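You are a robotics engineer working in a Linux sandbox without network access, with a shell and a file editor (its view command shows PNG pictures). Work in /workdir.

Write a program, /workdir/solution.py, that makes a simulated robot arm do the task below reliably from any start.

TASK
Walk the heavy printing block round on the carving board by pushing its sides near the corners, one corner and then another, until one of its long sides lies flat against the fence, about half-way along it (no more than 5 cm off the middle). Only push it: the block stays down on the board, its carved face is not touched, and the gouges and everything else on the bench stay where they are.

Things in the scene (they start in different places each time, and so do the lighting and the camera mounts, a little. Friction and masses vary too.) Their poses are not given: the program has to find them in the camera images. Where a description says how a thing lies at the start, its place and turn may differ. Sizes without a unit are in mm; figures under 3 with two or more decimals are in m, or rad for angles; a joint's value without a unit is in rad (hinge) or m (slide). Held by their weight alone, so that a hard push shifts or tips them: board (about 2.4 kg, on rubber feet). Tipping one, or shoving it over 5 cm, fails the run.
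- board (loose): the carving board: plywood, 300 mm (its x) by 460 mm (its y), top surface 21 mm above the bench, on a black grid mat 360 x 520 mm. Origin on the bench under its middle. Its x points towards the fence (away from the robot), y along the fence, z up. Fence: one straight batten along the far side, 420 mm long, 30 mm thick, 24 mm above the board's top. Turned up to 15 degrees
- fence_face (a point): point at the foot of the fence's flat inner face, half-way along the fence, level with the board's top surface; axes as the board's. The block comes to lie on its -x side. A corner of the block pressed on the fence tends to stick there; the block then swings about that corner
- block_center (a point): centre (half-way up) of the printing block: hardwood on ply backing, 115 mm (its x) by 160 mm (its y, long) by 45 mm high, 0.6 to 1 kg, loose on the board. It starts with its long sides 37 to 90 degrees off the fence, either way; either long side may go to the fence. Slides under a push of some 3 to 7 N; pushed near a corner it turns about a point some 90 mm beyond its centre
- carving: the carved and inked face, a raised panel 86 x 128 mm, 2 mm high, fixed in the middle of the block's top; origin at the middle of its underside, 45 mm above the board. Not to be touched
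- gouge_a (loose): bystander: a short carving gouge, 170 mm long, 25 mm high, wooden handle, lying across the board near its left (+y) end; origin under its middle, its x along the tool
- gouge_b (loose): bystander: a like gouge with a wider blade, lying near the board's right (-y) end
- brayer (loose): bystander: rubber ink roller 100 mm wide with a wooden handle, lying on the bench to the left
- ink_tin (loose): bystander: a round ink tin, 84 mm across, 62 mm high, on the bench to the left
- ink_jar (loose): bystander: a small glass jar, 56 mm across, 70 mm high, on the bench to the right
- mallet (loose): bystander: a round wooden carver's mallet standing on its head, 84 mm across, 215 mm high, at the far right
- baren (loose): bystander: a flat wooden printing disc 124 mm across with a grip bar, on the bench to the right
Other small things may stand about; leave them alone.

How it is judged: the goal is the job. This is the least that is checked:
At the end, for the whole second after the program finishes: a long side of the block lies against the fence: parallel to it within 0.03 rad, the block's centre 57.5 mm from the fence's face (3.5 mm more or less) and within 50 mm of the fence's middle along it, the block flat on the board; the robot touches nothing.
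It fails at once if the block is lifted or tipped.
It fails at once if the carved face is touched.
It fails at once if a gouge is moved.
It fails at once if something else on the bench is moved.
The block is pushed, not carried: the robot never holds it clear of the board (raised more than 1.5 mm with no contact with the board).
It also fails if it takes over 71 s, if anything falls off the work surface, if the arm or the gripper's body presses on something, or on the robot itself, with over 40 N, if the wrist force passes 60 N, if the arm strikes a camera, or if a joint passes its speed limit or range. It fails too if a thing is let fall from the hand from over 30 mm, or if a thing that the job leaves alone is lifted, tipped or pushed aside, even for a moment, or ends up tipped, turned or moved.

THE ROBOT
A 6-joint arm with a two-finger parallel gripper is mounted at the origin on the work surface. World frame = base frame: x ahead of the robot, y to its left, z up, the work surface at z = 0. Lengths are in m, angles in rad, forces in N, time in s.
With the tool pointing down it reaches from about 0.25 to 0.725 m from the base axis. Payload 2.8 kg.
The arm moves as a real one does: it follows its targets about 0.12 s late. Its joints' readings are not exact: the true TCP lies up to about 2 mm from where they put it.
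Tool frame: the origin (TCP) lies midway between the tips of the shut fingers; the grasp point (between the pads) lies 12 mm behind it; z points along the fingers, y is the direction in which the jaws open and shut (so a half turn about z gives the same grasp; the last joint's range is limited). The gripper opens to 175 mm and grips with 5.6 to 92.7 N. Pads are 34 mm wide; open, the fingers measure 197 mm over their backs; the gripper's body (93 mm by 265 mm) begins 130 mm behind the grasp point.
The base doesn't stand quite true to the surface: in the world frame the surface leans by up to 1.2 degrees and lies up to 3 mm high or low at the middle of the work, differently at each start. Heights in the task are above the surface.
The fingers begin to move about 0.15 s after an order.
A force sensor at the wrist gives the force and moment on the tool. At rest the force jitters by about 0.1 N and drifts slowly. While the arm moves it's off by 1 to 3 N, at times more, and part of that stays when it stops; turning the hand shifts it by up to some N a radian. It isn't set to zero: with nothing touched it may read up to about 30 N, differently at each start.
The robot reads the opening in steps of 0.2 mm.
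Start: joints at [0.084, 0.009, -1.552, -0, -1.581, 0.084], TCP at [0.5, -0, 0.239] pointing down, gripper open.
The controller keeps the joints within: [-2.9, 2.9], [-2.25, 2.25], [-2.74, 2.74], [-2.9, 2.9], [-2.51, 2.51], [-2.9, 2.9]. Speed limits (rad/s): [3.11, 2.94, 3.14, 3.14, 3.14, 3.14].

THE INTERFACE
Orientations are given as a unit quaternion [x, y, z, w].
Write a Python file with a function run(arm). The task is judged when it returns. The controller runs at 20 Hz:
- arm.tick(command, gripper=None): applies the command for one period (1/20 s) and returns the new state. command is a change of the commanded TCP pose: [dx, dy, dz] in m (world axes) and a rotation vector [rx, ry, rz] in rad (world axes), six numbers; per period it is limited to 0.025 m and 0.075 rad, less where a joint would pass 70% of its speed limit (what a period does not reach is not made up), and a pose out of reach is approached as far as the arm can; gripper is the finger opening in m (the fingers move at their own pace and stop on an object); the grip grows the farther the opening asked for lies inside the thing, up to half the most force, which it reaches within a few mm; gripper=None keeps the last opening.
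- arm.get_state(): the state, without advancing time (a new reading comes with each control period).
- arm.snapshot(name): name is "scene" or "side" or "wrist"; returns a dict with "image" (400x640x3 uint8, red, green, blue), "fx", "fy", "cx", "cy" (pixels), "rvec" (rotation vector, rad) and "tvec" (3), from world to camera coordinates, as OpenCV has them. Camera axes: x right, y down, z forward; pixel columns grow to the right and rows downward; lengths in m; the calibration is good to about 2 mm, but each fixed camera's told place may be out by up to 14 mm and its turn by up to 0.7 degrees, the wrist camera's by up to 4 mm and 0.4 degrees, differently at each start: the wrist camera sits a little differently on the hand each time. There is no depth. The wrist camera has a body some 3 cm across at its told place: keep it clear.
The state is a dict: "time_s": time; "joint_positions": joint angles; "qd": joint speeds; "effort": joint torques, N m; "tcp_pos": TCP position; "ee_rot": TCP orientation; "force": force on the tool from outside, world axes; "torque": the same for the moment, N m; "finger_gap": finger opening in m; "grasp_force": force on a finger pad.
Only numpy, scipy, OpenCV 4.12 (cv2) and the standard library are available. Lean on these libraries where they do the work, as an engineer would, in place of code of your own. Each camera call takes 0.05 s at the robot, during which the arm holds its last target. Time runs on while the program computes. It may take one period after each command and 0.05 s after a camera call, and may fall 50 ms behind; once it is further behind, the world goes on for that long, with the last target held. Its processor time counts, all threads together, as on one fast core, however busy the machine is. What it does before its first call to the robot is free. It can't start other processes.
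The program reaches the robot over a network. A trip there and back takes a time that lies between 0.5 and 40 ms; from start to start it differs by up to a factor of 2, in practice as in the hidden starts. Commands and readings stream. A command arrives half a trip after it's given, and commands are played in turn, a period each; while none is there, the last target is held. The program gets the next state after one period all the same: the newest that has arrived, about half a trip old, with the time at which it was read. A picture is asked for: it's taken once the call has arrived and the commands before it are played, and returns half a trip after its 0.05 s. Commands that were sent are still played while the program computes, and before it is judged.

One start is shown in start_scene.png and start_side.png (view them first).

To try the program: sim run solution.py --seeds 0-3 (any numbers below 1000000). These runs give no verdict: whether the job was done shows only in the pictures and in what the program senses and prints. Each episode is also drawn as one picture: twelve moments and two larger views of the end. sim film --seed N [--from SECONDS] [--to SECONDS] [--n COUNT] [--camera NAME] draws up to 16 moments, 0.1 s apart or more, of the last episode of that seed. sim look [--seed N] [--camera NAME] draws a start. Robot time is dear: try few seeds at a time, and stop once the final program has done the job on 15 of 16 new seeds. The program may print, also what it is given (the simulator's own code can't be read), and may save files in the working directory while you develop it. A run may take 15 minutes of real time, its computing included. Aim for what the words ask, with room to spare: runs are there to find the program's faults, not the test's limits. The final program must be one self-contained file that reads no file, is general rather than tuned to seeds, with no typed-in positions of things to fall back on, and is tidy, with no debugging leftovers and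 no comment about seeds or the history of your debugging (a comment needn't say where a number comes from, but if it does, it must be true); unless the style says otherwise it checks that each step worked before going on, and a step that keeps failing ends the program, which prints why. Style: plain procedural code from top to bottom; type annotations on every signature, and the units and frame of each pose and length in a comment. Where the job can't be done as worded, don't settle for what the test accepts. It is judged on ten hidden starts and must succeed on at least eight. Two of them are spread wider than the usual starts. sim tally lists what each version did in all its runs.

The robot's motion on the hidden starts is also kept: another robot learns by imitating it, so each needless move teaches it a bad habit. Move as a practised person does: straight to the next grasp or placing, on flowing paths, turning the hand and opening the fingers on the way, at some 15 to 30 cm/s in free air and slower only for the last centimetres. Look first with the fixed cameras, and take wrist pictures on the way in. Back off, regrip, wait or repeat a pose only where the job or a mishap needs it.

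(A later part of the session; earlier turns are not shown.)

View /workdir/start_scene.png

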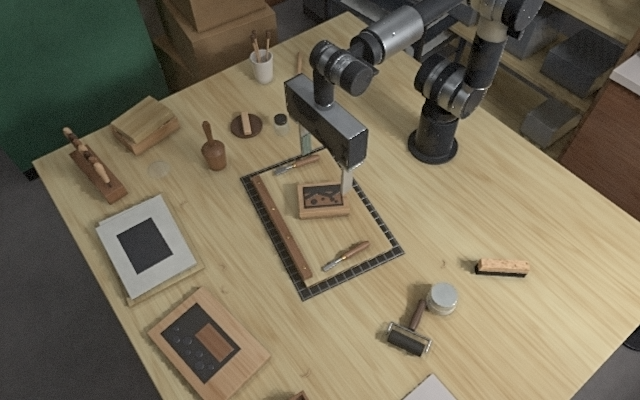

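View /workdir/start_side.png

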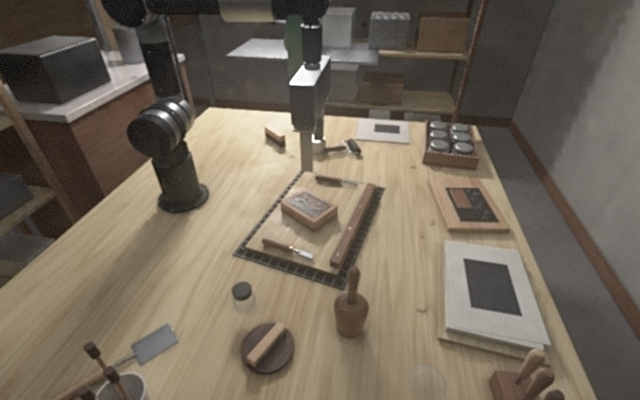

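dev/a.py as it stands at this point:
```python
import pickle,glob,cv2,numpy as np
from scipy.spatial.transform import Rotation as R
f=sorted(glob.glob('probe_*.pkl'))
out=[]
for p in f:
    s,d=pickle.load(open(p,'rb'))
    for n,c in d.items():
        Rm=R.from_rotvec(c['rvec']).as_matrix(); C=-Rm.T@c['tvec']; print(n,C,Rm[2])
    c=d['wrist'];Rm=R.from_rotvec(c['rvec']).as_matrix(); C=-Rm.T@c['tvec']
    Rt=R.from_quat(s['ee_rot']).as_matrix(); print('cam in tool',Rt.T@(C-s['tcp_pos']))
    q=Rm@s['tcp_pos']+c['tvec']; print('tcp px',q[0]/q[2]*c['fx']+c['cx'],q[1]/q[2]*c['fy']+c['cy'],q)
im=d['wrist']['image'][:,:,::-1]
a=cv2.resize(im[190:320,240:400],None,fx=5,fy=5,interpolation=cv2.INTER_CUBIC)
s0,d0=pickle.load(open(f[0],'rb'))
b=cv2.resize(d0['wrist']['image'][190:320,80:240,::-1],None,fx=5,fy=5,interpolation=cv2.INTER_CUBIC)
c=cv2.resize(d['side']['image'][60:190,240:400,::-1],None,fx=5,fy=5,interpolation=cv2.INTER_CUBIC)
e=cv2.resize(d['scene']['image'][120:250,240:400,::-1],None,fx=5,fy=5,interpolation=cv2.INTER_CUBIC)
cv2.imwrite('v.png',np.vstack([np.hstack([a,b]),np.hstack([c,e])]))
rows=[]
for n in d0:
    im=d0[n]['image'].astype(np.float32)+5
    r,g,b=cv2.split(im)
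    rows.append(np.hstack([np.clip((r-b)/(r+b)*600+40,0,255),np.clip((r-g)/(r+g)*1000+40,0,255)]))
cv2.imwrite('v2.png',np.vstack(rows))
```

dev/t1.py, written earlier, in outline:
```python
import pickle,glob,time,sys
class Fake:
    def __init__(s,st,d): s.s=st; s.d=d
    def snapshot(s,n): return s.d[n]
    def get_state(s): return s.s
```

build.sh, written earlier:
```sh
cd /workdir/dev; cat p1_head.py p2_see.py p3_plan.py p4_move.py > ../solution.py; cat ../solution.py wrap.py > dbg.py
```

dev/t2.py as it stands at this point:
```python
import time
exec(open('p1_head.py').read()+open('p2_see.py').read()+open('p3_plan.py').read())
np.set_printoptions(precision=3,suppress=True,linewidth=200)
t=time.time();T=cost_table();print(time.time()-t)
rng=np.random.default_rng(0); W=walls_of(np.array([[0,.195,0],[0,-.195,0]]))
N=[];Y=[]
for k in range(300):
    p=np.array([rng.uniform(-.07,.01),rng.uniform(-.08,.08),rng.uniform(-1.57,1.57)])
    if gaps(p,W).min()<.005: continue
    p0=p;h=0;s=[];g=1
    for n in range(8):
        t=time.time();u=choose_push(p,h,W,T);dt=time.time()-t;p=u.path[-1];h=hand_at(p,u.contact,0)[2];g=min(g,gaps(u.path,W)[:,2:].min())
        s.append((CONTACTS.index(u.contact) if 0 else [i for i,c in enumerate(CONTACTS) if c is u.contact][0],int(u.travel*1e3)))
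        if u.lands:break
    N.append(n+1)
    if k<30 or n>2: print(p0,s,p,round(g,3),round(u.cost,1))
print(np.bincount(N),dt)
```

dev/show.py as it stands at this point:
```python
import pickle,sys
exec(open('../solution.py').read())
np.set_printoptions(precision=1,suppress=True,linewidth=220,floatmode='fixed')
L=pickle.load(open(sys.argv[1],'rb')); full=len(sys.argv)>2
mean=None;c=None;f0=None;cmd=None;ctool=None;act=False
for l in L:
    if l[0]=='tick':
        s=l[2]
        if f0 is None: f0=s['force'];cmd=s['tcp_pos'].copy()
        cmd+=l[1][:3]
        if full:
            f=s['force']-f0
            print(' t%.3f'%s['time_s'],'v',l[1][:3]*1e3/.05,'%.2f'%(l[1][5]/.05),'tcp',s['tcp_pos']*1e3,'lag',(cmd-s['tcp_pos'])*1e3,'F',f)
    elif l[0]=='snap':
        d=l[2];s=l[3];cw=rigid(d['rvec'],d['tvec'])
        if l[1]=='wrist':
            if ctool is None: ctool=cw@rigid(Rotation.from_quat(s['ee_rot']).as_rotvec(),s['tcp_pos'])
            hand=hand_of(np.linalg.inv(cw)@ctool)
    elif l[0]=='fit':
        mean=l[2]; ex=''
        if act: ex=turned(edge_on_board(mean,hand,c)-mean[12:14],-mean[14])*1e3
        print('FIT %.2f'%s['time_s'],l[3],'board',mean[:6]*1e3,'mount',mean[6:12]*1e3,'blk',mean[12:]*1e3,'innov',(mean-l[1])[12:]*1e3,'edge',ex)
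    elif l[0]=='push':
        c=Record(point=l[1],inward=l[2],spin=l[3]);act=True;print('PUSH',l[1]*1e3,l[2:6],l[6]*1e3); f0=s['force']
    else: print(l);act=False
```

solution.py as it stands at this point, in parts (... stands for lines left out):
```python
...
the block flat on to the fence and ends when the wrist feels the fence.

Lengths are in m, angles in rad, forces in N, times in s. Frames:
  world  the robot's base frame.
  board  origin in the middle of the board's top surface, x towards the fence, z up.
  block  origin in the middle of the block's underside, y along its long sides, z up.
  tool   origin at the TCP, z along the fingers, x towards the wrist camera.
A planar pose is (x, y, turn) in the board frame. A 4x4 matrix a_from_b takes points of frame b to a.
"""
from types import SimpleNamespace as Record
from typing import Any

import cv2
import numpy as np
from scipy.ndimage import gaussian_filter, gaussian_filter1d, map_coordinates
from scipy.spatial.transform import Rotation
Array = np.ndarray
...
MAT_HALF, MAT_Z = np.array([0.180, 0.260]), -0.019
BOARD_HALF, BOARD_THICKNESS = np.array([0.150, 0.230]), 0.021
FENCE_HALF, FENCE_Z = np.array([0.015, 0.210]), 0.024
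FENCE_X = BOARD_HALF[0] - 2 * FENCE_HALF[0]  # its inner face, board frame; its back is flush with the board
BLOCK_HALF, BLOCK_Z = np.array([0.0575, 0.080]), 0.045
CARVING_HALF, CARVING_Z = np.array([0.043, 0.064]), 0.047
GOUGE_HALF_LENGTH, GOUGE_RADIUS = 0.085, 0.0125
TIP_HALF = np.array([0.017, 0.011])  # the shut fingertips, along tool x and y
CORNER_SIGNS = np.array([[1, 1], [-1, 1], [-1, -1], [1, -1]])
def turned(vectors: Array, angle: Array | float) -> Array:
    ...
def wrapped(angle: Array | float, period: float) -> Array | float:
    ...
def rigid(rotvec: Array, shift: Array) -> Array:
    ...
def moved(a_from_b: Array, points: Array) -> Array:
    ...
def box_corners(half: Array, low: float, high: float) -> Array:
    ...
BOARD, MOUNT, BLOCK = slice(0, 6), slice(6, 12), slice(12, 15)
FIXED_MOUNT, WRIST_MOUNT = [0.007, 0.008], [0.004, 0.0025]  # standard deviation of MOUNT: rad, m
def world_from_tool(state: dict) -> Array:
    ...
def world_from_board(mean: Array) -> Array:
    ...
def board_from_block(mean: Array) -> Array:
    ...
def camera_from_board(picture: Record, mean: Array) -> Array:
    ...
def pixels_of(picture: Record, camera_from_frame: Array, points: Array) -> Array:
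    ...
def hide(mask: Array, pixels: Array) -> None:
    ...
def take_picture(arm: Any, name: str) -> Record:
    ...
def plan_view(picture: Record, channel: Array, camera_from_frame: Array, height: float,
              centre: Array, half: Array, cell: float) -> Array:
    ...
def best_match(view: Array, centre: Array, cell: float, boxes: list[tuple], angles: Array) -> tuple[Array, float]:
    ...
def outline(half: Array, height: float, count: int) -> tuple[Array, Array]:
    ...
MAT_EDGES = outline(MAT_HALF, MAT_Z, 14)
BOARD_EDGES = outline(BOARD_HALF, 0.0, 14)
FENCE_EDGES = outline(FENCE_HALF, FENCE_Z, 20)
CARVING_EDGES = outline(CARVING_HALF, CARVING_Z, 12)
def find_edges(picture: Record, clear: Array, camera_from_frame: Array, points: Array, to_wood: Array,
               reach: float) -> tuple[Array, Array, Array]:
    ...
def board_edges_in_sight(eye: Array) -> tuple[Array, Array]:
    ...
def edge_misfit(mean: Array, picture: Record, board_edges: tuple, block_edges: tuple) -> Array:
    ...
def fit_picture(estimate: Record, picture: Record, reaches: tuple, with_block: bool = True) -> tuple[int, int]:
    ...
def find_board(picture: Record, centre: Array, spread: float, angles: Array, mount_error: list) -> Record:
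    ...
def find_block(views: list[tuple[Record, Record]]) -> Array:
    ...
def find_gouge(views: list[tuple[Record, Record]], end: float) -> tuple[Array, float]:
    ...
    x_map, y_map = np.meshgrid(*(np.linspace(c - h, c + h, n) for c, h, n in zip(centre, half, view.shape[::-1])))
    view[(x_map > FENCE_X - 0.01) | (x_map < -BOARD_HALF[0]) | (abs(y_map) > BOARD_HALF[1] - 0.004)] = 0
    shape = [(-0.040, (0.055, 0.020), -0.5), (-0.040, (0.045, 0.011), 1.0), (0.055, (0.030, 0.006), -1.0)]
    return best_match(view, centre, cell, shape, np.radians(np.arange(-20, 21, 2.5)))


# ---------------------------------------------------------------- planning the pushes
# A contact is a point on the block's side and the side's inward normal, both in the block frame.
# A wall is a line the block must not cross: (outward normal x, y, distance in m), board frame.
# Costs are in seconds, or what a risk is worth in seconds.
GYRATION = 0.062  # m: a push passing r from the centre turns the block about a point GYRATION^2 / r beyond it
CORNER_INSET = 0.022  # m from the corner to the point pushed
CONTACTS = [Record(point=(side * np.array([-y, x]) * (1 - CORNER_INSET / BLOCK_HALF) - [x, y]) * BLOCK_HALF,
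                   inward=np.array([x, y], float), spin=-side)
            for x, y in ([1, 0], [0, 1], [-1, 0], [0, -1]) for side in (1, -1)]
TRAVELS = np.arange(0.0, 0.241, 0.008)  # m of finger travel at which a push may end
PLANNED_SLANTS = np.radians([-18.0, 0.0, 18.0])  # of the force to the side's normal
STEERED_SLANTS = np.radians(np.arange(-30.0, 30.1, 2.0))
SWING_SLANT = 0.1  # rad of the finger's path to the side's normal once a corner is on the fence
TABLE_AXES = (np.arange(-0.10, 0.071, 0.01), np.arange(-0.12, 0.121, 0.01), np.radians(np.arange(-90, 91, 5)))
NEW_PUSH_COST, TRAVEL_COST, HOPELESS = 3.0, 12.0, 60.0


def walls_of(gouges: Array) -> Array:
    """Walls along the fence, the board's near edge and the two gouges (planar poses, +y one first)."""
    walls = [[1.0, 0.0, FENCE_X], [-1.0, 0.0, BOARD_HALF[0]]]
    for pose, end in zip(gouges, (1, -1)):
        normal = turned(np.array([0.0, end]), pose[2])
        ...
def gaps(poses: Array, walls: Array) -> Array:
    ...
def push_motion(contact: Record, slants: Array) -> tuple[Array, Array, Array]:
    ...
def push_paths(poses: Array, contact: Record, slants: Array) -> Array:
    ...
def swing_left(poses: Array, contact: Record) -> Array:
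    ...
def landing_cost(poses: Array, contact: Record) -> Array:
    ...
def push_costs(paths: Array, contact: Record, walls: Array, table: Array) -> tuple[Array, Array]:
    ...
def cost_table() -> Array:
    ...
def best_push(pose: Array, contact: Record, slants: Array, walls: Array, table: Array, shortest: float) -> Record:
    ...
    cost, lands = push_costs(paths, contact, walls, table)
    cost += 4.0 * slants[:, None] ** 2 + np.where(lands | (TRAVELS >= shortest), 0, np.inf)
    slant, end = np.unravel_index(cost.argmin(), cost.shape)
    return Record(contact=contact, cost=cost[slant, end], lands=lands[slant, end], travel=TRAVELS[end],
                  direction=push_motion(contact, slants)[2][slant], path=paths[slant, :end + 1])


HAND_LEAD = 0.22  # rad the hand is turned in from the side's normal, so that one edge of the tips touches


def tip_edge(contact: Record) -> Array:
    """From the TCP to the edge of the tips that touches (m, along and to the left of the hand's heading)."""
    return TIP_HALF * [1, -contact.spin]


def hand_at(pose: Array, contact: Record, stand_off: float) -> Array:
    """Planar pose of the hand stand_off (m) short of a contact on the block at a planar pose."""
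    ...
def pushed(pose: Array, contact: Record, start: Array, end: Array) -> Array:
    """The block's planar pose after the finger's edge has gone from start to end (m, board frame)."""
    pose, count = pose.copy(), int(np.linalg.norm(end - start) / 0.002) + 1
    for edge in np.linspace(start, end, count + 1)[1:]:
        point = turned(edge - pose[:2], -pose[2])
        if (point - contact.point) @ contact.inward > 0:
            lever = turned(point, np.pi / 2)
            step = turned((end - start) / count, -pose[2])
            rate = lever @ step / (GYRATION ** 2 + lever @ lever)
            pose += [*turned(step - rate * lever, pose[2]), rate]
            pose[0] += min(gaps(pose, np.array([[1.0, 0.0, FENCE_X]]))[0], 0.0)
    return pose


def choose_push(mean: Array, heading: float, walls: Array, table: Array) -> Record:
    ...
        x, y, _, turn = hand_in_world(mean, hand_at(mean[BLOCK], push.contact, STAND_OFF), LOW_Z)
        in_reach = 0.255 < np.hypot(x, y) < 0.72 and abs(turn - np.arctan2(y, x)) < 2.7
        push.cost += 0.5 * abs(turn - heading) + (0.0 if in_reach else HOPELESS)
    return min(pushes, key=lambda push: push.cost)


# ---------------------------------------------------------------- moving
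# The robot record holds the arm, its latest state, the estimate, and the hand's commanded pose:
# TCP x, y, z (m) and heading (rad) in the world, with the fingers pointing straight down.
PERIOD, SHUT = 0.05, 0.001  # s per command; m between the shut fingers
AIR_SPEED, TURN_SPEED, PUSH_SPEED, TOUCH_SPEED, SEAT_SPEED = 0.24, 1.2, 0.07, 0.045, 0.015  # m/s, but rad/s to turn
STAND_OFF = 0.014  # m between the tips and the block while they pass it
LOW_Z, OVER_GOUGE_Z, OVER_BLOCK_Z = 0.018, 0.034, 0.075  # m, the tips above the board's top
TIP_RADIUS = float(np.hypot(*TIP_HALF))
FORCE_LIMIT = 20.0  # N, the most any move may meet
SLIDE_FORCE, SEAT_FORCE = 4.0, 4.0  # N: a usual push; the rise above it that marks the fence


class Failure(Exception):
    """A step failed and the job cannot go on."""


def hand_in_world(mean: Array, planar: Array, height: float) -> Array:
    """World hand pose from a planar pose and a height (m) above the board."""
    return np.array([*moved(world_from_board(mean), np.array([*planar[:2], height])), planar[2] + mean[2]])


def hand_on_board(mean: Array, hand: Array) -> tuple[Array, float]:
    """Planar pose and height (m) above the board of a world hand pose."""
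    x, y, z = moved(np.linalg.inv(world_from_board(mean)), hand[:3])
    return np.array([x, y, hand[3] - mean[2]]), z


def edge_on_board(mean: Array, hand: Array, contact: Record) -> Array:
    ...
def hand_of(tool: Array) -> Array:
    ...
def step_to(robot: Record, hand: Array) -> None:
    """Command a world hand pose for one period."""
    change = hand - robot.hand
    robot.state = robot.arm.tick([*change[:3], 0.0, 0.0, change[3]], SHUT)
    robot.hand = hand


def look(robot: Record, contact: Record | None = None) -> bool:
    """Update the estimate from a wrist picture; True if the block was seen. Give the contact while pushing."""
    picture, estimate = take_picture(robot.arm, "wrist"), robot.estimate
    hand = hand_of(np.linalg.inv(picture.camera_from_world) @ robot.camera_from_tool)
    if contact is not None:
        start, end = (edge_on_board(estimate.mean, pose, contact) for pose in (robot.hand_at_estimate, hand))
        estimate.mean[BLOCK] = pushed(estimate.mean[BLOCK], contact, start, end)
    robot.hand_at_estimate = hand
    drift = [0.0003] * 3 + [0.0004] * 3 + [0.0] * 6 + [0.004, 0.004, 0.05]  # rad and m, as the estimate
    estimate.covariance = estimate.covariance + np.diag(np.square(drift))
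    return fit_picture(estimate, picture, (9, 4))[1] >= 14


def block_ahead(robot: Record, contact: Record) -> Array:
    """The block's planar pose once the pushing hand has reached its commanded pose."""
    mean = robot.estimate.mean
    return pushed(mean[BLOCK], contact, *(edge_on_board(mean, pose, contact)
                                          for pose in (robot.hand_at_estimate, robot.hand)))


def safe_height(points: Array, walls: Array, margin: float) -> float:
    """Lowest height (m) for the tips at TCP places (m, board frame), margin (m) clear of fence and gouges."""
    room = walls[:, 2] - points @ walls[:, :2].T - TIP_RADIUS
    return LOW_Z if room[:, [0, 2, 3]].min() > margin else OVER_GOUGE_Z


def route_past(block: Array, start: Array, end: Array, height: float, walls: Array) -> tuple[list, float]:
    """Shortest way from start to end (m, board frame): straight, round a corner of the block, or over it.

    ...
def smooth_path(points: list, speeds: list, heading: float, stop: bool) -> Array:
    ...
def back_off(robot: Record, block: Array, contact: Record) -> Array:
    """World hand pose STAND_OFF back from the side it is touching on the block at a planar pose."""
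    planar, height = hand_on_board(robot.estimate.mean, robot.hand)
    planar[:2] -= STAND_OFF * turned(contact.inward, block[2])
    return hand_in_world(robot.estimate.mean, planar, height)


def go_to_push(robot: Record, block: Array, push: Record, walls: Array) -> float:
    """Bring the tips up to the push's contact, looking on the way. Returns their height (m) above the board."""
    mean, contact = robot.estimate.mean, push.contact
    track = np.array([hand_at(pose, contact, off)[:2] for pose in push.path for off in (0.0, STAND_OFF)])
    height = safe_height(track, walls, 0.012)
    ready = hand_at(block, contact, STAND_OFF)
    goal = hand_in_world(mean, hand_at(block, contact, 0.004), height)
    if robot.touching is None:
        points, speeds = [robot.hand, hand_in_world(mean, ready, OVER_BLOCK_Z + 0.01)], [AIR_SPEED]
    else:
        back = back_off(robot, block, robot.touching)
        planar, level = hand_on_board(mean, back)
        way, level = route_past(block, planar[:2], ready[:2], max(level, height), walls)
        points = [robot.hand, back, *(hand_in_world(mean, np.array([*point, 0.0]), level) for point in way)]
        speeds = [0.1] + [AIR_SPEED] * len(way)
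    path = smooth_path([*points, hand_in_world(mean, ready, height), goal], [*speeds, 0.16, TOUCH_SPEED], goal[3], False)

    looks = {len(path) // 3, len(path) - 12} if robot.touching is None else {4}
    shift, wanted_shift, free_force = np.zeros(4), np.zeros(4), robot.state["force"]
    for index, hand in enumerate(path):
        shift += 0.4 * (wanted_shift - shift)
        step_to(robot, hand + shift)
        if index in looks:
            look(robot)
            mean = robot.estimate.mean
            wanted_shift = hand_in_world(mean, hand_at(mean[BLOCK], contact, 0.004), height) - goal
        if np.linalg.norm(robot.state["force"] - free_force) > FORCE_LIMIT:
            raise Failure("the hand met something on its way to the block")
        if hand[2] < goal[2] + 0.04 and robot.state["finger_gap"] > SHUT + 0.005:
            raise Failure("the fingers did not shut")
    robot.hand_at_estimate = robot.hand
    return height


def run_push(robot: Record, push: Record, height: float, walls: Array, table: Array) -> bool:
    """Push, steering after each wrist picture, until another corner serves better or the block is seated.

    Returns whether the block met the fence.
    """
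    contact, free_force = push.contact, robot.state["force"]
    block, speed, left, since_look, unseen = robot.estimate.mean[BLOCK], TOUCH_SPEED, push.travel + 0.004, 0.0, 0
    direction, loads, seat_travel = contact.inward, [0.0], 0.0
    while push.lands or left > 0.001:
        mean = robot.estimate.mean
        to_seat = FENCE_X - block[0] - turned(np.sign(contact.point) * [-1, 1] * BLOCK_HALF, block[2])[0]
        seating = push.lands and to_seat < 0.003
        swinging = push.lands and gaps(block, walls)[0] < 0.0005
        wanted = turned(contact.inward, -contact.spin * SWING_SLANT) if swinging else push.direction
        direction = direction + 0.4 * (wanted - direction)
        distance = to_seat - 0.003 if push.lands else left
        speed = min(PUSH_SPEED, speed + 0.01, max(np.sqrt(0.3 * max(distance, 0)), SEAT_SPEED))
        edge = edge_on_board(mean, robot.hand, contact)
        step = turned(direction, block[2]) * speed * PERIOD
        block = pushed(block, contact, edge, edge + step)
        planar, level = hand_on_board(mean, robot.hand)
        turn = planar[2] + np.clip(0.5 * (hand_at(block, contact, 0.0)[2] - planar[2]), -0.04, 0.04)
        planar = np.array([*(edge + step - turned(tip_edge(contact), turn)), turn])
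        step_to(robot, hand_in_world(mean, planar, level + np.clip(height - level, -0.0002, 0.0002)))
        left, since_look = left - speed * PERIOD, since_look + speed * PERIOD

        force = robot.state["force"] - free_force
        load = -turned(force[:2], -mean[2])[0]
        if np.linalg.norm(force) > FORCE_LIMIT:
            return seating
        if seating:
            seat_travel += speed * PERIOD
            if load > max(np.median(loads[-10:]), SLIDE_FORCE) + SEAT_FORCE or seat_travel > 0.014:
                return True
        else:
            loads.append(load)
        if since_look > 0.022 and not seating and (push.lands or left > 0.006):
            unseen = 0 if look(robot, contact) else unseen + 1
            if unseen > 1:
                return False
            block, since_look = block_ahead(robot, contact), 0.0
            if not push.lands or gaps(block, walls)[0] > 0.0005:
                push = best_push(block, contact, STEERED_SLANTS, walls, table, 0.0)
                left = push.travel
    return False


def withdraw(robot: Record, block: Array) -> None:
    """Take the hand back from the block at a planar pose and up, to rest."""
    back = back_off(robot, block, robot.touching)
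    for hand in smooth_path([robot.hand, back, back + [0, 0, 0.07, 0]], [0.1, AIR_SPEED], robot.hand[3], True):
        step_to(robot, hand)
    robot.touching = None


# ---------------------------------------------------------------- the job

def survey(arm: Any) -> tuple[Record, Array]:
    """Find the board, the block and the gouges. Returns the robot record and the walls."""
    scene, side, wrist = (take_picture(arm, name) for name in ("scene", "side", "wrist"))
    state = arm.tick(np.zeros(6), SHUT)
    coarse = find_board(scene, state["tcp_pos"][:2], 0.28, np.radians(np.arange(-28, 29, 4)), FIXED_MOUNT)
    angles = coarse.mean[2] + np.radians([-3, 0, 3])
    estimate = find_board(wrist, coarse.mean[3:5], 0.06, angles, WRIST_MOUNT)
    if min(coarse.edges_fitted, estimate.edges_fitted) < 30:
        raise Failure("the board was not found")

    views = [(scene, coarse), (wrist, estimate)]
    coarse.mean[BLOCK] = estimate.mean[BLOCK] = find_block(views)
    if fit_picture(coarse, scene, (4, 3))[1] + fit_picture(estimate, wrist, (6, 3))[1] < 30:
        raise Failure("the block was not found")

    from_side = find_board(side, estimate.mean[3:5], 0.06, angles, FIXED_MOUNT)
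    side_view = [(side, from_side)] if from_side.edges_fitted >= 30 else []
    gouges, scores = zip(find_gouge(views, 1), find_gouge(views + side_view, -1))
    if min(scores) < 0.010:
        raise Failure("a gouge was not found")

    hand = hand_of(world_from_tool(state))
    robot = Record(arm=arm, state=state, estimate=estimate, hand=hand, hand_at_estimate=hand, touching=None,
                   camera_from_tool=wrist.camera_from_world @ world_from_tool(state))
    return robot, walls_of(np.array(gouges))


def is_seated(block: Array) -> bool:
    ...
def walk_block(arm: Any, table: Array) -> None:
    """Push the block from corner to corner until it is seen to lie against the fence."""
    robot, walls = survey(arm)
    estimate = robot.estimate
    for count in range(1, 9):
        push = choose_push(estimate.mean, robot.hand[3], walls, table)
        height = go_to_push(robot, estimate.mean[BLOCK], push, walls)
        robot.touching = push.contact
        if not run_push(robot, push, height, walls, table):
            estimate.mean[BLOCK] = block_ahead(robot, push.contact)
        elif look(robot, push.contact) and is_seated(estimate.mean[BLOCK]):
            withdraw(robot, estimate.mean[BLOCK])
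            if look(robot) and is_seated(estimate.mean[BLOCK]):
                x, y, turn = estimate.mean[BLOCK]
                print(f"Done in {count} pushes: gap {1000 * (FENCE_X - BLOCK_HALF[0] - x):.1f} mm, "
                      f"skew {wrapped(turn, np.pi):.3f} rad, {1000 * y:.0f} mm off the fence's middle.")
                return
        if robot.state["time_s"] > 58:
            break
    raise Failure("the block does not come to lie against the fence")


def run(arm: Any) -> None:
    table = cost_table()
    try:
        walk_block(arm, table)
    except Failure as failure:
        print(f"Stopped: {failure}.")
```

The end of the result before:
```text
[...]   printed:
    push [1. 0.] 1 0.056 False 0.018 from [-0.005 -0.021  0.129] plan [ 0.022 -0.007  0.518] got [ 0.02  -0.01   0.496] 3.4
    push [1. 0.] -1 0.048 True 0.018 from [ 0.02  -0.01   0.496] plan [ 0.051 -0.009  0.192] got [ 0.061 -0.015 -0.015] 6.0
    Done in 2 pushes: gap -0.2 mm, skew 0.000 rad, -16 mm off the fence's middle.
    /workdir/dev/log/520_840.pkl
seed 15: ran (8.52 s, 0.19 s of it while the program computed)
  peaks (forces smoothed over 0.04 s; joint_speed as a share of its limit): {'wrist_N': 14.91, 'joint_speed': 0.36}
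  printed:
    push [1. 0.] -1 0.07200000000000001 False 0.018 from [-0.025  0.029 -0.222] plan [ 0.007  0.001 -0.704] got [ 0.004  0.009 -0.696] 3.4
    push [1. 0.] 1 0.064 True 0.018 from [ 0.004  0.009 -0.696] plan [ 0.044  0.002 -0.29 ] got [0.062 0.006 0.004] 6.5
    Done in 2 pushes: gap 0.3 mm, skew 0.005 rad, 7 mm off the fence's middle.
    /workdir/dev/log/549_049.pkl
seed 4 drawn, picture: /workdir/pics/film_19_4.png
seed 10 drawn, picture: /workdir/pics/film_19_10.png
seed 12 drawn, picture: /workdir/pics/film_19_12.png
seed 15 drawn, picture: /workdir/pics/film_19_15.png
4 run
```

```bash
cd /workdir/dev; python3 show.py log/591_934.pkl 1 | awk '/^PUSH/{n++} n>=2' | sed -n 22,70p | sed 's/board.*blk/blk/'; cd ..; sim film --seed 10 --from 1.5 --to 8.5 --n 12 --camera wrist
```

View /workdir/pics/film_19_10.png

```text
 t5.125 v [50.8 47.4 -1.1] -0.47 tcp [514.4 -55.7  39.2] lag [ 5.1  6.3 -0.4] F [-0.8 -0.6 -0.0]
 t5.175 v [51.9 46.2 -1.1] -0.47 tcp [516.8 -53.3  39.2] lag [ 5.2  6.2 -0.4] F [-1.1 -0.5  1.3]
 t5.225 v [52.9 44.9 -1.1] -0.47 tcp [519.3 -50.8  39.1] lag [ 5.4  6.1 -0.4] F [-0.5 -0.8  0.5]
FIT 5.28 (18, 45) blk [ 17.4  -2.6 576.7] innov [ 0.0 -0.2  1.8] edge [-57.2  58.5]
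 t5.325 v [54.4 43.3  0.6] -0.43 tcp [524.0 -46.7  38.9] lag [ 3.4  4.1 -0.2] F [-1.1 -0.7  2.9]
 t5.375 v [55.1 42.3 -1.1] -0.46 tcp [525.5 -45.3  38.9] lag [ 4.6  4.8 -0.2] F [-3.0 -0.6  2.9]
 t5.425 v [55.9 41.1 -1.1] -0.47 tcp [527.5 -43.6  39.0] lag [ 5.5  5.2 -0.3] F [-2.3 -1.0  0.4]
 t5.475 v [56.8 39.9 -1.1] -0.47 tcp [530.0 -41.8  39.0] lag [ 5.8  5.3 -0.4] F [-0.9 -1.3 -1.0]
 t5.525 v [57.8 38.5 -1.1] -0.47 tcp [532.8 -39.8  38.9] lag [ 5.9  5.3 -0.4] F [-1.0 -0.5 -1.1]
 t5.575 v [58.6 37.2 -1.1] -0.47 tcp [535.6 -37.8  38.8] lag [ 6.0  5.2 -0.3] F [-0.4 -0.2  0.7]
 t5.625 v [59.5 35.8 -1.1] -0.47 tcp [538.5 -35.9  38.8] lag [ 6.1  5.0 -0.3] F [-1.1 -0.3  1.0]
FIT 5.67 (19, 45) blk [ 31.4   1.0 411.3] innov [ 0.2 -0.3  0.3] edge [-57.3  58.7]
 t5.725 v [60.5 34.1 -1.8] -0.45 tcp [543.7 -32.5  38.6] lag [ 3.9  3.4 -0.2] F [-0.5 -0.7  3.6]
 t5.775 v [61.2 32.9 -1.0] -0.46 tcp [545.5 -31.4  38.5] lag [ 5.2  3.8 -0.2] F [-2.6 -1.1  3.6]
 t5.825 v [61.9 31.5 -1.1] -0.47 tcp [547.6 -30.1  38.6] lag [ 6.1  4.1 -0.3] F [-2.0 -1.0  1.1]
 t5.875 v [62.6 30.1 -1.1] -0.47 tcp [550.5 -28.7  38.6] lag [ 6.4  4.2 -0.4] F [-1.7 -1.1 -0.4]
 t5.925 v [64.2 24.7 -1.1] -0.47 tcp [553.5 -27.2  38.5] lag [ 6.6  3.9 -0.4] F [-1.4 -1.2 -0.3]
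 t5.975 v [65.2 20.8 -1.1] -0.46 tcp [556.6 -25.7  38.4] lag [ 6.7  3.5 -0.4] F [-0.3 -0.7  0.3]
 t6.025 v [66.0 17.8 -1.1] -0.45 tcp [559.7 -24.3  38.4] lag [ 7.0  3.0 -0.3] F [-1.8  0.4  1.6]
FIT 6.08 (19, 45) blk [ 45.5   1.8 240.9] innov [ 0.8 -0.6 -5.5] edge [-57.2  58.7]
 t6.125 v [66.3 15.9 -2.5] -0.49 tcp [565.6 -22.4  38.2] lag [ 4.4  1.8 -0.3] F [-1.3  0.5  1.7]
 t6.175 v [66.8 13.5 -1.0] -0.47 tcp [567.5 -21.8  38.1] lag [ 5.8  1.9 -0.2] F [-2.2  1.6  1.8]
 t6.225 v [67.2 11.5 -1.0] -0.46 tcp [569.9 -21.2  38.1] lag [ 6.8  1.9 -0.3] F [-1.2  1.7  1.0]
 t6.275 v [67.5  9.8 -1.0] -0.45 tcp [573.0 -20.6  38.1] lag [ 7.1  1.8 -0.4] F [-2.0  0.5 -0.7]
 t6.325 v [59.8  7.7 -0.9] -0.42 tcp [576.4 -20.0  38.1] lag [ 6.7  1.6 -0.4] F [-1.8  1.0 -0.5]
 t6.375 v [52.0  5.9 -0.8] -0.38 tcp [579.6 -19.5  38.0] lag [ 6.0  1.4 -0.3] F [-1.0  1.1  0.5]
 t6.425 v [44.0  4.5 -0.6] -0.34 tcp [582.7 -19.1  37.9] lag [ 5.1  1.2 -0.2] F [-1.3  1.2  0.5]
FIT 6.48 (22, 45) blk [59.5 -3.4 50.9] innov [  3.5  -2.8 -34.0] edge [-57.2  58.4]
 t6.533 v [12.8  9.4 -1.8] -0.55 tcp [587.6 -18.5  37.7] lag [ 0.9  1.1 -0.1] F [0.0 1.1 2.3]
 t6.583 v [13.8  4.9 -0.2] -0.32 tcp [588.3 -18.3  37.6] lag [ 0.9  1.1 -0.1] F [-1.8  1.6  2.6]
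 t6.633 v [14.3  2.5 -0.2] -0.21 tcp [588.8 -18.0  37.6] lag [ 1.1  1.0 -0.1] F [-1.4  1.0  1.7]
 t6.683 v [14.5  1.3 -0.2] -0.15 tcp [589.1 -17.7  37.7] lag [ 1.5  0.8 -0.1] F [-4.0  1.7  1.8]
 t6.733 v [14.5  0.7 -0.2] -0.12 tcp [589.1 -17.5  37.7] lag [ 2.2  0.6 -0.2] F [-5.6  2.8  2.8]
 t6.783 v [14.6  0.4 -0.2] -0.11 tcp [589.1 -17.3  37.7] lag [ 3.0  0.4 -0.2] F [-8.2  2.5  4.3]
('end', True)
FIT 6.83 (30, 46) blk [63.3 -4.7  2.0] innov [ 1.4 -0.1 -5.1] edge 
 t6.883 v [-11.7   2.5   0.1] 0.00 tcp [589.1 -17.1  37.7] lag [ 2.4  0.3 -0.2] F [-11.3   3.7   9.1]
 t6.933 v [-35.2   7.5   0.4] 0.00 tcp [589.1 -17.1  37.7] lag [ 0.6  0.7 -0.1] F [-11.1   3.2   9.1]
 t6.983 v [-57.7  12.3   3.0] 0.00 tcp [589.1 -17.0  37.6] lag [-2.2  1.2  0.0] F [-9.0  0.6  9.9]
 t7.033 v [-68.5  14.5  34.2] 0.00 tcp [588.8 -16.8  37.5] lag [-5.4  1.7  1.9] F [ 0.9 -0.7  0.7]
 t7.083 v [-56.7  12.1  91.7] 0.00 tcp [587.5 -16.3  37.5] lag [-7.0  1.9  6.5] F [ 2.1 -0.2 -1.1]
 t7.133 v [-33.3   7.1 148.9] 0.00 tcp [584.9 -15.7  38.9] lag [-5.9  1.6 12.6] F [ 0.2 -0.6 -1.8]
 t7.183 v [-10.8   2.3 203.9] 0.00 tcp [582.6 -15.1  42.9] lag [-4.2  1.1 18.7] F [ 0.8 -0.4 -1.9]
 t7.233 v [  0.0   0.0 230.2] 0.00 tcp [580.1 -14.6  49.9] lag [-1.8  0.6 23.2] F [ 0.7 -0.8  0.5]
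 t7.283 v [  0.0   0.0 230.2] 0.00 tcp [578.1 -14.3  58.8] lag [ 0.3  0.3 25.9] F [0.8 0.0 0.2]
 t7.333 v [  0.0   0.0 201.4] 0.00 tcp [577.5 -14.1  69.3] lag [ 0.8  0.1 25.4] F [1.4 0.6 1.0]
 t7.383 v [  0.0   0.0 143.9] 0.00 tcp [578.1 -14.0  80.5] lag [ 0.3  0.1 21.4] F [-0.1 -1.1  1.4]
 t7.433 v [ 0.0  0.0 86.3] 0.00 tcp [578.9 -14.0  90.8] lag [-0.5  0.0 15.4] F [0.5 0.5 2.0]
 t7.483 v [ 0.0  0.0 28.8] 0.00 tcp [579.5 -14.0  99.0] lag [-1.1 -0.0  8.7] F [ 0.3 -0.5  3.8]
picture: /workdir/pics/part_0_10.png
```

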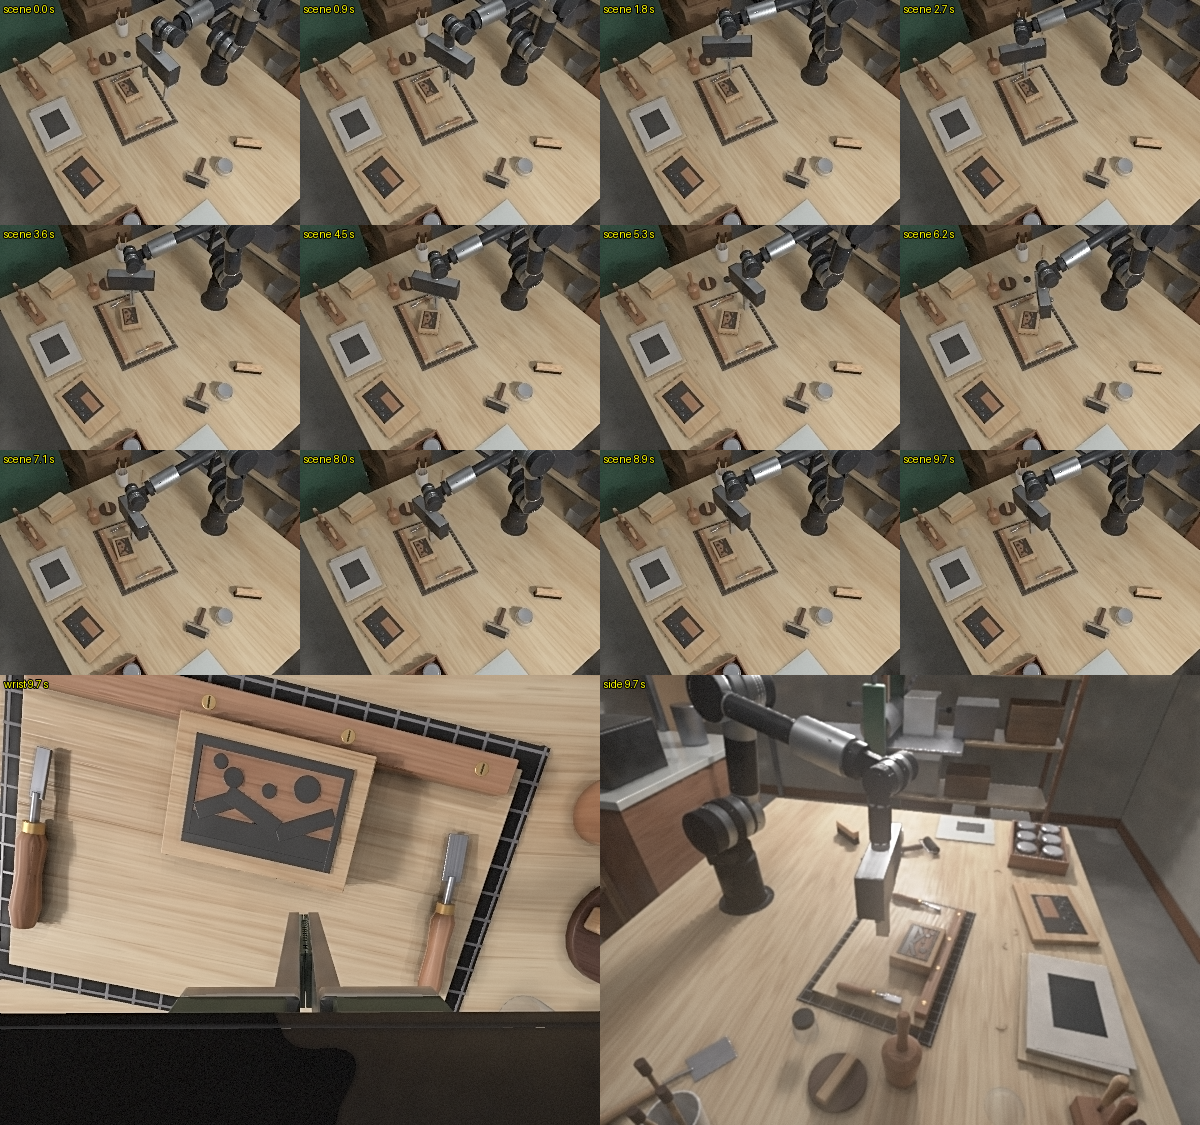

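```bash
cd /workdir/dev; python3 - <<'E'
s=open('p3_plan.py').read()
s=s.replace('''            pose[0] += min(gaps(pose, np.array([[1.0, 0.0, FENCE_X]]))[0], 0.0)
''','''            # A corner that would enter the fence turns the block about the finger instead.
            corner = max(pose[:2] + turned(CORNER_SIGNS * BLOCK_HALF, pose[2]), key=lambda point: point[0])
            aside = corner[1] - edge[1]
            turn = max(corner[0] - FENCE_X, 0.0) * aside / (aside ** 2 + 0.04 ** 2)
            pose = np.array([*(edge + turned(pose[:2] - edge, turn)), pose[2] + turn])
''')
open('p3_plan.py','w').write(s)
s=open('p4_move.py').read()
a=s.index("def look("); b=s.index("def block_ahead")
s=s[:a]+'''def look(robot: Record, contact: Record | None = None) -> bool:
    """Update the estimate from a wrist picture; True if the block was seen. Give the contact while pushing."""
    picture, estimate = take_picture(robot.arm, "wrist"), robot.estimate
    hand = hand_of(np.linalg.inv(picture.camera_from_world) @ robot.camera_from_tool)
    if contact is not None:
        start, end = (edge_on_board(estimate.mean, pose, contact) for pose in (robot.hand_at_estimate, hand))
        estimate.mean[BLOCK] = pushed(estimate.mean[BLOCK], contact, start, end)
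    robot.hand_at_estimate = hand
    estimate.covariance = estimate.covariance + np.diag(DRIFT ** 2)
    for search in (False, True):
        trial = Record(mean=estimate.mean.copy(), covariance=estimate.covariance)
        if search:  # the block is not where it was expected
            jump = find_block([(picture, estimate)]) - estimate.mean[BLOCK]
            trial.mean[BLOCK] += [*jump[:2], wrapped(jump[2], np.pi)]
        if fit_picture(trial, picture, (9, 4))[1] >= (24 if search else 18):
            estimate.mean, estimate.covariance, robot.misses = trial.mean, trial.covariance, 0
            return True
    robot.misses += 1
    if robot.misses > 2:
        raise Failure("the wrist camera has lost the block")
    return False


'''+s[b:]
a=s.index("    looks = {"); b=s.index("def withdraw")
s=s[:a]+'''    looks = {len(path) // 3, len(path) - 12} if robot.touching is None else {4}
    shift, wanted_shift, forces = np.zeros(4), np.zeros(4), []
    for index, hand in enumerate(path):
        shift += 0.4 * (wanted_shift - shift)
        step_to(robot, hand + shift)
        if index in looks and look(robot):
            mean = robot.estimate.mean
            wanted_shift = hand_in_world(mean, hand_at(mean[BLOCK], contact, 0.004), height) - goal
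        if index > 4:  # clear of the last contact
            forces.append(robot.state["force"])
            if np.linalg.norm(forces[-1] - np.median(forces[-10:], axis=0)) > BUMP_FORCE:
                raise Failure("the hand met something on its way to the block")
        if hand[2] < goal[2] + 0.04 and robot.state["finger_gap"] > SHUT + 0.005:
            raise Failure("the fingers did not shut")
    robot.hand_at_estimate, robot.touching, robot.free_force = robot.hand, contact, np.mean(forces[-4:], axis=0)
    return height


def advance(robot: Record, block: Array, step: Array, height: float) -> Array:
    """Push for one period by step (m, block frame), turning the hand with the block at a planar pose.

    The tips keep to height (m) above the board. Returns the planar pose the block is expected to reach.
    """
    mean, contact = robot.estimate.mean, robot.touching
    edge = edge_on_board(mean, robot.hand, contact)
    target = edge + turned(step, block[2])
    block = pushed(block, contact, edge, target)
    planar, level = hand_on_board(mean, robot.hand)
    turn = planar[2] + np.clip(0.5 * (hand_at(block, contact, 0.0)[2] - planar[2]), -0.04, 0.04)
    planar = np.array([*(target - turned(tip_edge(contact), turn)), turn])
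    step_to(robot, hand_in_world(mean, planar, level + np.clip(height - level, -0.0002, 0.0002)))
    return block


def run_push(robot: Record, push: Record, height: float, walls: Array, table: Array) -> bool:
    """Push at height (m), steering after each wrist picture, until the fence is felt or another corner serves better.

    Returns whether the push ended at the fence.
    """
    contact, estimate = push.contact, robot.estimate
    block, direction, speed = estimate.mean[BLOCK], contact.inward, TOUCH_SPEED
    left, since_look, loads = push.travel + 0.004, 0.0, [0.0]  # m, m, N towards the fence
    while push.lands or left > 0.001:
        edge = edge_on_board(estimate.mean, robot.hand, contact)
        to_seat = FENCE_X - 2 * BLOCK_HALF[0] - edge[0]
        seating = push.lands and to_seat < SEAT_ZONE
        swinging = push.lands and gaps(block, walls)[0] < 0.0005
        wanted = turned(contact.inward, -contact.spin * SWING_SLANT) if swinging else push.direction
        direction = direction + 0.4 * (wanted - direction)
        braking = np.sqrt(2 * BRAKING * max(to_seat - SEAT_ZONE if push.lands else left, 0.0))
        speed = min(PUSH_SPEED, speed + 0.01, max(braking, SEAT_SPEED))
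        block = advance(robot, block, direction * speed * PERIOD, height)
        left, since_look = left - speed * PERIOD, since_look + speed * PERIOD

        force = robot.state["force"] - robot.free_force
        load = -turned(force[:2], -estimate.mean[2])[0]
        if np.linalg.norm(force) > FORCE_LIMIT or left < -0.12:
            return seating
        if seating:
            if load > max(np.median(loads[-10:]), SLIDE_FORCE) + SEAT_FORCE or to_seat < -0.007:
                return True
            continue
        loads.append(load)

        if since_look > LOOK_SPACING and (push.lands or left > 0.006):
            look(robot, contact)
            block, since_look = block_ahead(robot, contact), 0.0
            point = turned(edge_on_board(estimate.mean, robot.hand, contact) - block[:2], -block[2])
            if np.linalg.norm(point - contact.point) > 0.75 * CORNER_INSET:  # the tips have slipped
                return False
            if not push.lands or gaps(block, walls)[0] > 0.0005:
                push = best_push(block, contact, STEERED_SLANTS, walls, table, 0.0)
                left = push.travel
    return False


'''+s[b:]
s=s.replace("def go_to_push(robot: Record, block: Array, push: Record, walls: Array)","def go_to_push(robot: Record, push: Record, walls: Array)").replace("    mean, contact = robot.estimate.mean, push.contact\n    track","    mean, block, contact = robot.estimate.mean, robot.estimate.mean[BLOCK], push.contact\n    track")
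s=s.replace("go_to_push(robot, estimate.mean[BLOCK], push, walls)\n        robot.touching = push.contact\n","go_to_push(robot, push, walls)\n")
s=s.replace("camera_from_tool=wrist","misses=0, free_force=state[\"force\"], camera_from_tool=wrist")
a=s.index("PERIOD, SHUT"); b=s.index("class Failure")
s=s[:a]+'''PERIOD = 0.05  # s per command
SHUT = 0.001  # m between the shut fingers
AIR_SPEED, DESCENT_SPEED, BACK_SPEED = 0.24, 0.16, 0.10  # m/s clear of the block
TOUCH_SPEED, PUSH_SPEED, SEAT_SPEED = 0.045, 0.07, 0.015  # m/s: meeting the block, pushing it, meeting the fence
TURN_SPEED, BRAKING = 1.2, 0.15  # rad/s of the hand; m/s^2 at the end of a push
SEAT_ZONE, LOOK_SPACING = 0.003, 0.024  # m of finger travel: at SEAT_SPEED; between wrist pictures
TIP_RADIUS = float(np.hypot(*TIP_HALF))  # m
FORCE_LIMIT, BUMP_FORCE = 20.0, 15.0  # N: the most a push, and a move between pushes, may meet
SLIDE_FORCE, SEAT_FORCE = 4.0, 4.0  # N: a usual push; the rise above it that marks the fence
DRIFT = np.array([0.0003] * 3 + [0.0004] * 3 + [0.0] * 6 + [0.004, 0.004, 0.05])  # of the estimate, per picture


'''+s[b:]
s=s.replace("speeds = [0.1] +","speeds = [BACK_SPEED] +").replace("[0.1, AIR_SPEED]","[BACK_SPEED, AIR_SPEED]")
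s=s.replace("    path = smooth_path([*points, hand_in_world(mean, ready, height), goal], [*speeds, 0.16, TOUCH_SPEED], goal[3], False)","    path = smooth_path([*points, hand_in_world(mean, ready, height), goal], [*speeds, DESCENT_SPEED, TOUCH_SPEED],\n                       goal[3], stop=False)")
s=s.replace('''    for hand in smooth_path([robot.hand, back, back + [0, 0, 0.07, 0]], [BACK_SPEED, AIR_SPEED], robot.hand[3], True):''','''    above = back + [0.0, 0.0, OVER_BLOCK_Z, 0.0]
    for hand in smooth_path([robot.hand, back, above], [BACK_SPEED, AIR_SPEED], robot.hand[3], stop=True):''')
s=s.replace('''def run(arm: Any) -> None:
''','''def run(arm: Any) -> None:
    """Do the job, or print why it could not be done."""
''')
s=s.replace("robot.estimate.mean[BLOCK] = block_ahead","XXX") 
# move the hand-pose helper and heights ahead of the planner, which uses them
a=s.index("def hand_in_world"); b=s.index("def hand_on_board"); helper=s[a:b]; s=s[:a]+s[b:]
s=s.replace("# The robot record holds the arm, its latest state, the estimate, and the hand's commanded pose:\n# TCP x, y, z (m) and heading (rad) in the world, with the fingers pointing straight down.\n",
"""# The robot record holds the arm, its latest state and the estimate, and
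#   hand, hand_at_estimate  the world hand pose commanded now, and the one the block's estimate goes with,
#   touching                the contact the tips are at, or None,
#   free_force              the force read with nothing touched (N, world),
#   misses                  how many wrist pictures in a row have not shown the block.
""")
open('p4_move.py','w').write(s)
s=open('p3_plan.py').read()
s=s.replace("HAND_LEAD = 0.22  # rad the hand is turned in from the side's normal, so that one edge of the tips touches\n\n\n",helper)
s=s.replace("NEW_PUSH_COST, TRAVEL_COST, HOPELESS = 3.0, 12.0, 60.0\n","""NEW_PUSH_COST, TRAVEL_COST, HOPELESS = 3.0, 12.0, 60.0  # per push; per m; the most the table holds
HAND_LEAD = 0.22  # rad the hand is turned in from the side's normal, so that one edge of the tips touches
STAND_OFF = 0.014  # m between the tips and the block while they pass it
LOW_Z, OVER_GOUGE_Z, OVER_BLOCK_Z = 0.018, 0.034, 0.075  # m, the tips above the board's top
""")
s=s.replace("# A contact is a point on the block's side and the side's inward normal, both in the block frame.","# A contact is a point on the block's side (m) and the side's inward normal, both in the block frame,\n# and the way a push there spins the block (1 anticlockwise, -1 clockwise).")
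s=s.replace("TABLE_AXES =","# The cost table's grid of planar poses (m, m, rad).\nTABLE_AXES =")
open('p3_plan.py','w').write(s)
s=open('p1_head.py').read()
s=s.replace("A planar pose is (x, y, turn) in the board frame. A 4x4 matrix a_from_b takes points of frame b to a.","A planar pose is (x, y, turn) in the board frame. A world hand pose is the TCP's (x, y, z, heading),\nwith the fingers pointing straight down. A 4x4 matrix a_from_b takes points of frame b to frame a.")
open('p1_head.py','w').write(s)
E
sh build.sh; cat > t2.py <<'E'
import time
exec(open('../solution.py').read())
np.set_printoptions(precision=3,suppress=True,linewidth=200)
t=time.time();T=cost_table();print(time.time()-t)
rng=np.random.default_rng(0)
N=[];G=[];Y=[];E=[];B=[]
for k in range(1500):
    W=walls_of(np.array([[rng.uniform(-.035,.02),e*rng.uniform(.188,.205),rng.uniform(-.11,.11)] for e in (1,-1)]))
    p=np.array([rng.uniform(-.08,.02),rng.uniform(-.1,.1),rng.uniform(-1.57,1.57)])
    if gaps(p,W).min()<.004: continue
    m=np.zeros(15);m[2:6]=rng.uniform(-.3,.3),rng.uniform(.43,.62),rng.uniform(-.2,.2),.021
    p0=p;h=0;s=[];g=1;e=1;b=0
    for n in range(8):
        m[BLOCK]=p;u=choose_push(m,h,W,T);p=u.path[-1];h=hand_at(p,u.contact,0)[2]+m[2];g=min(g,gaps(u.path,W)[:,2:].min());e=min(e,gaps(u.path,W)[:,1].min())
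        for q in u.path:
            hp=hand_at(q,u.contact,.014); b=min(b,(hp[:2]+turned(CORNER_SIGNS*[.0465,.1325],hp[2]))[:,1].min())
        s.append(([i for i,c in enumerate(CONTACTS) if c is u.contact][0],int(u.travel*1e3)))
        if u.lands and swing_left(p,u.contact)>0:break
    N.append(n+1);G.append(g);E.append(e);Y.append(p[1]);B.append(b)
    g0=gaps(p0,W)[2:].min()
    if n>3 or g<min(g0-.001,.013) or abs(p[1])>.045: print(p0,s,p,round(g0,3),round(g,3),round(u.cost,1))
print(np.bincount(N),np.percentile(G,[0,1,5]),np.percentile(E,[0,1,5]),np.percentile(np.abs(Y),[50,95,100]),np.percentile(B,[0,1,5,20]))
E
OMP_NUM_THREADS=1 python3 t2.py
cat > t4.py <<'E'
from t1 import *
M=[]
for name,a in starts():
    sc=take_picture(a,'scene')
    e0=find_board(sc,np.array([.5,0]),.28,np.radians(np.arange(-28,29,4)),[.007,.008])
    c=np.array([.66,-.55]);v=plan_view(sc,sc.redness,sc.camera_from_world,.06,c,np.array([.2,.2]),.005)
    p,_=best_match(v,c,.005,[(0,(.04,.04),1.)],np.zeros(1))
    M.append([*p[:2],*turned(p[:2]-e0.mean[3:5],-e0.mean[2])])
M=np.array(M);print(M[np.argsort(-M[:,3])][:8],M.min(0),M.max(0))
E
python3 t4.py; sim tally
```

```text
21.55331301689148
[ 0.013 -0.077  0.719] [(0, 64), (0, 16), (7, 16), (0, 16), (0, 16), (7, 16), (0, 16), (6, 16)] [ 0.059 -0.087 -0.039] 0.011 0.011 20.1
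[0.013 0.037 1.017] [(0, 48)] [0.027 0.054 0.66 ] 0.056 0.03 9.8
[ 0.014 -0.022 -1.053] [(1, 72)] [ 0.032 -0.047 -0.512] 0.073 0.039 5.9
[0.011 0.024 1.276] [(5, 168)] [ 0.028 -0.046  2.523] 0.076 0.03 9.8
[0.017 0.028 1.023] [(0, 64)] [0.031 0.051 0.537] 0.07 0.04 7.5
[0.014 0.022 1.064] [(0, 64)] [0.029 0.045 0.583] 0.082 0.047 5.9
[-0.013 -0.003 -1.404] [(1, 120)] [ 0.03 -0.05 -0.57] 0.1 0.038 8.1
[-0.012  0.009  1.416] [(6, 16), (0, 112)] [0.032 0.046 0.522] 0.097 0.042 6.5
[0.015 0.028 1.225] [(0, 72)] [0.026 0.056 0.679] 0.082 0.035 11.0
[0.01  0.013 1.353] [(0, 104)] [0.029 0.053 0.572] 0.104 0.031 9.3
[  0 262 742  60   0   0   0   0   1] [0.004 0.005 0.01 ] [0.003 0.004 0.007] [0.013 0.036 0.087] [-0.307 -0.287 -0.272 -0.24 ]
[[ 0.65   -0.415   0.0614 -0.2913]
 [ 0.655  -0.485   0.19   -0.2967]
 [ 0.69   -0.485   0.161  -0.3088]
 [ 0.715  -0.455   0.1273 -0.3167]
 [ 0.7    -0.435   0.185  -0.3174]
 [ 0.53   -0.455   0.104  -0.3181]
 [ 0.66   -0.44    0.2103 -0.3259]
 [ 0.635  -0.48    0.1334 -0.34  ]] [ 0.53   -0.505  -0.0699 -0.6161] [ 0.715  -0.395   0.2626 -0.2913]
version 1, probe.py: 1 runs, on seeds 0; peak wrist force 0 N, highest fall 0 mm, largest shift of a thing to be left alone 0 mm
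version 2, dev/probe2.py: 9 runs, on seeds 10-17,24; peak wrist force 0 N, highest fall 0 mm, largest shift of a thing to be left alone 0 mm
version 3, dev/dbg.py: 1 runs, on seeds 3; peak wrist force 23 N, highest fall 0 mm, largest shift of a thing to be left alone 0 mm
version 4, dev/dbg.py: 4 runs, on seeds 0,4,10,12; peak wrist force 20 N, highest fall 0 mm, largest shift of a thing to be left alone 0 mm
version 5, dev/dbg.py: 4 runs, on seeds 4,10,12,15; peak wrist force 18 N, highest fall 0 mm, largest shift of a thing to be left alone 0 mm
The program as it stands hasn't run.
```

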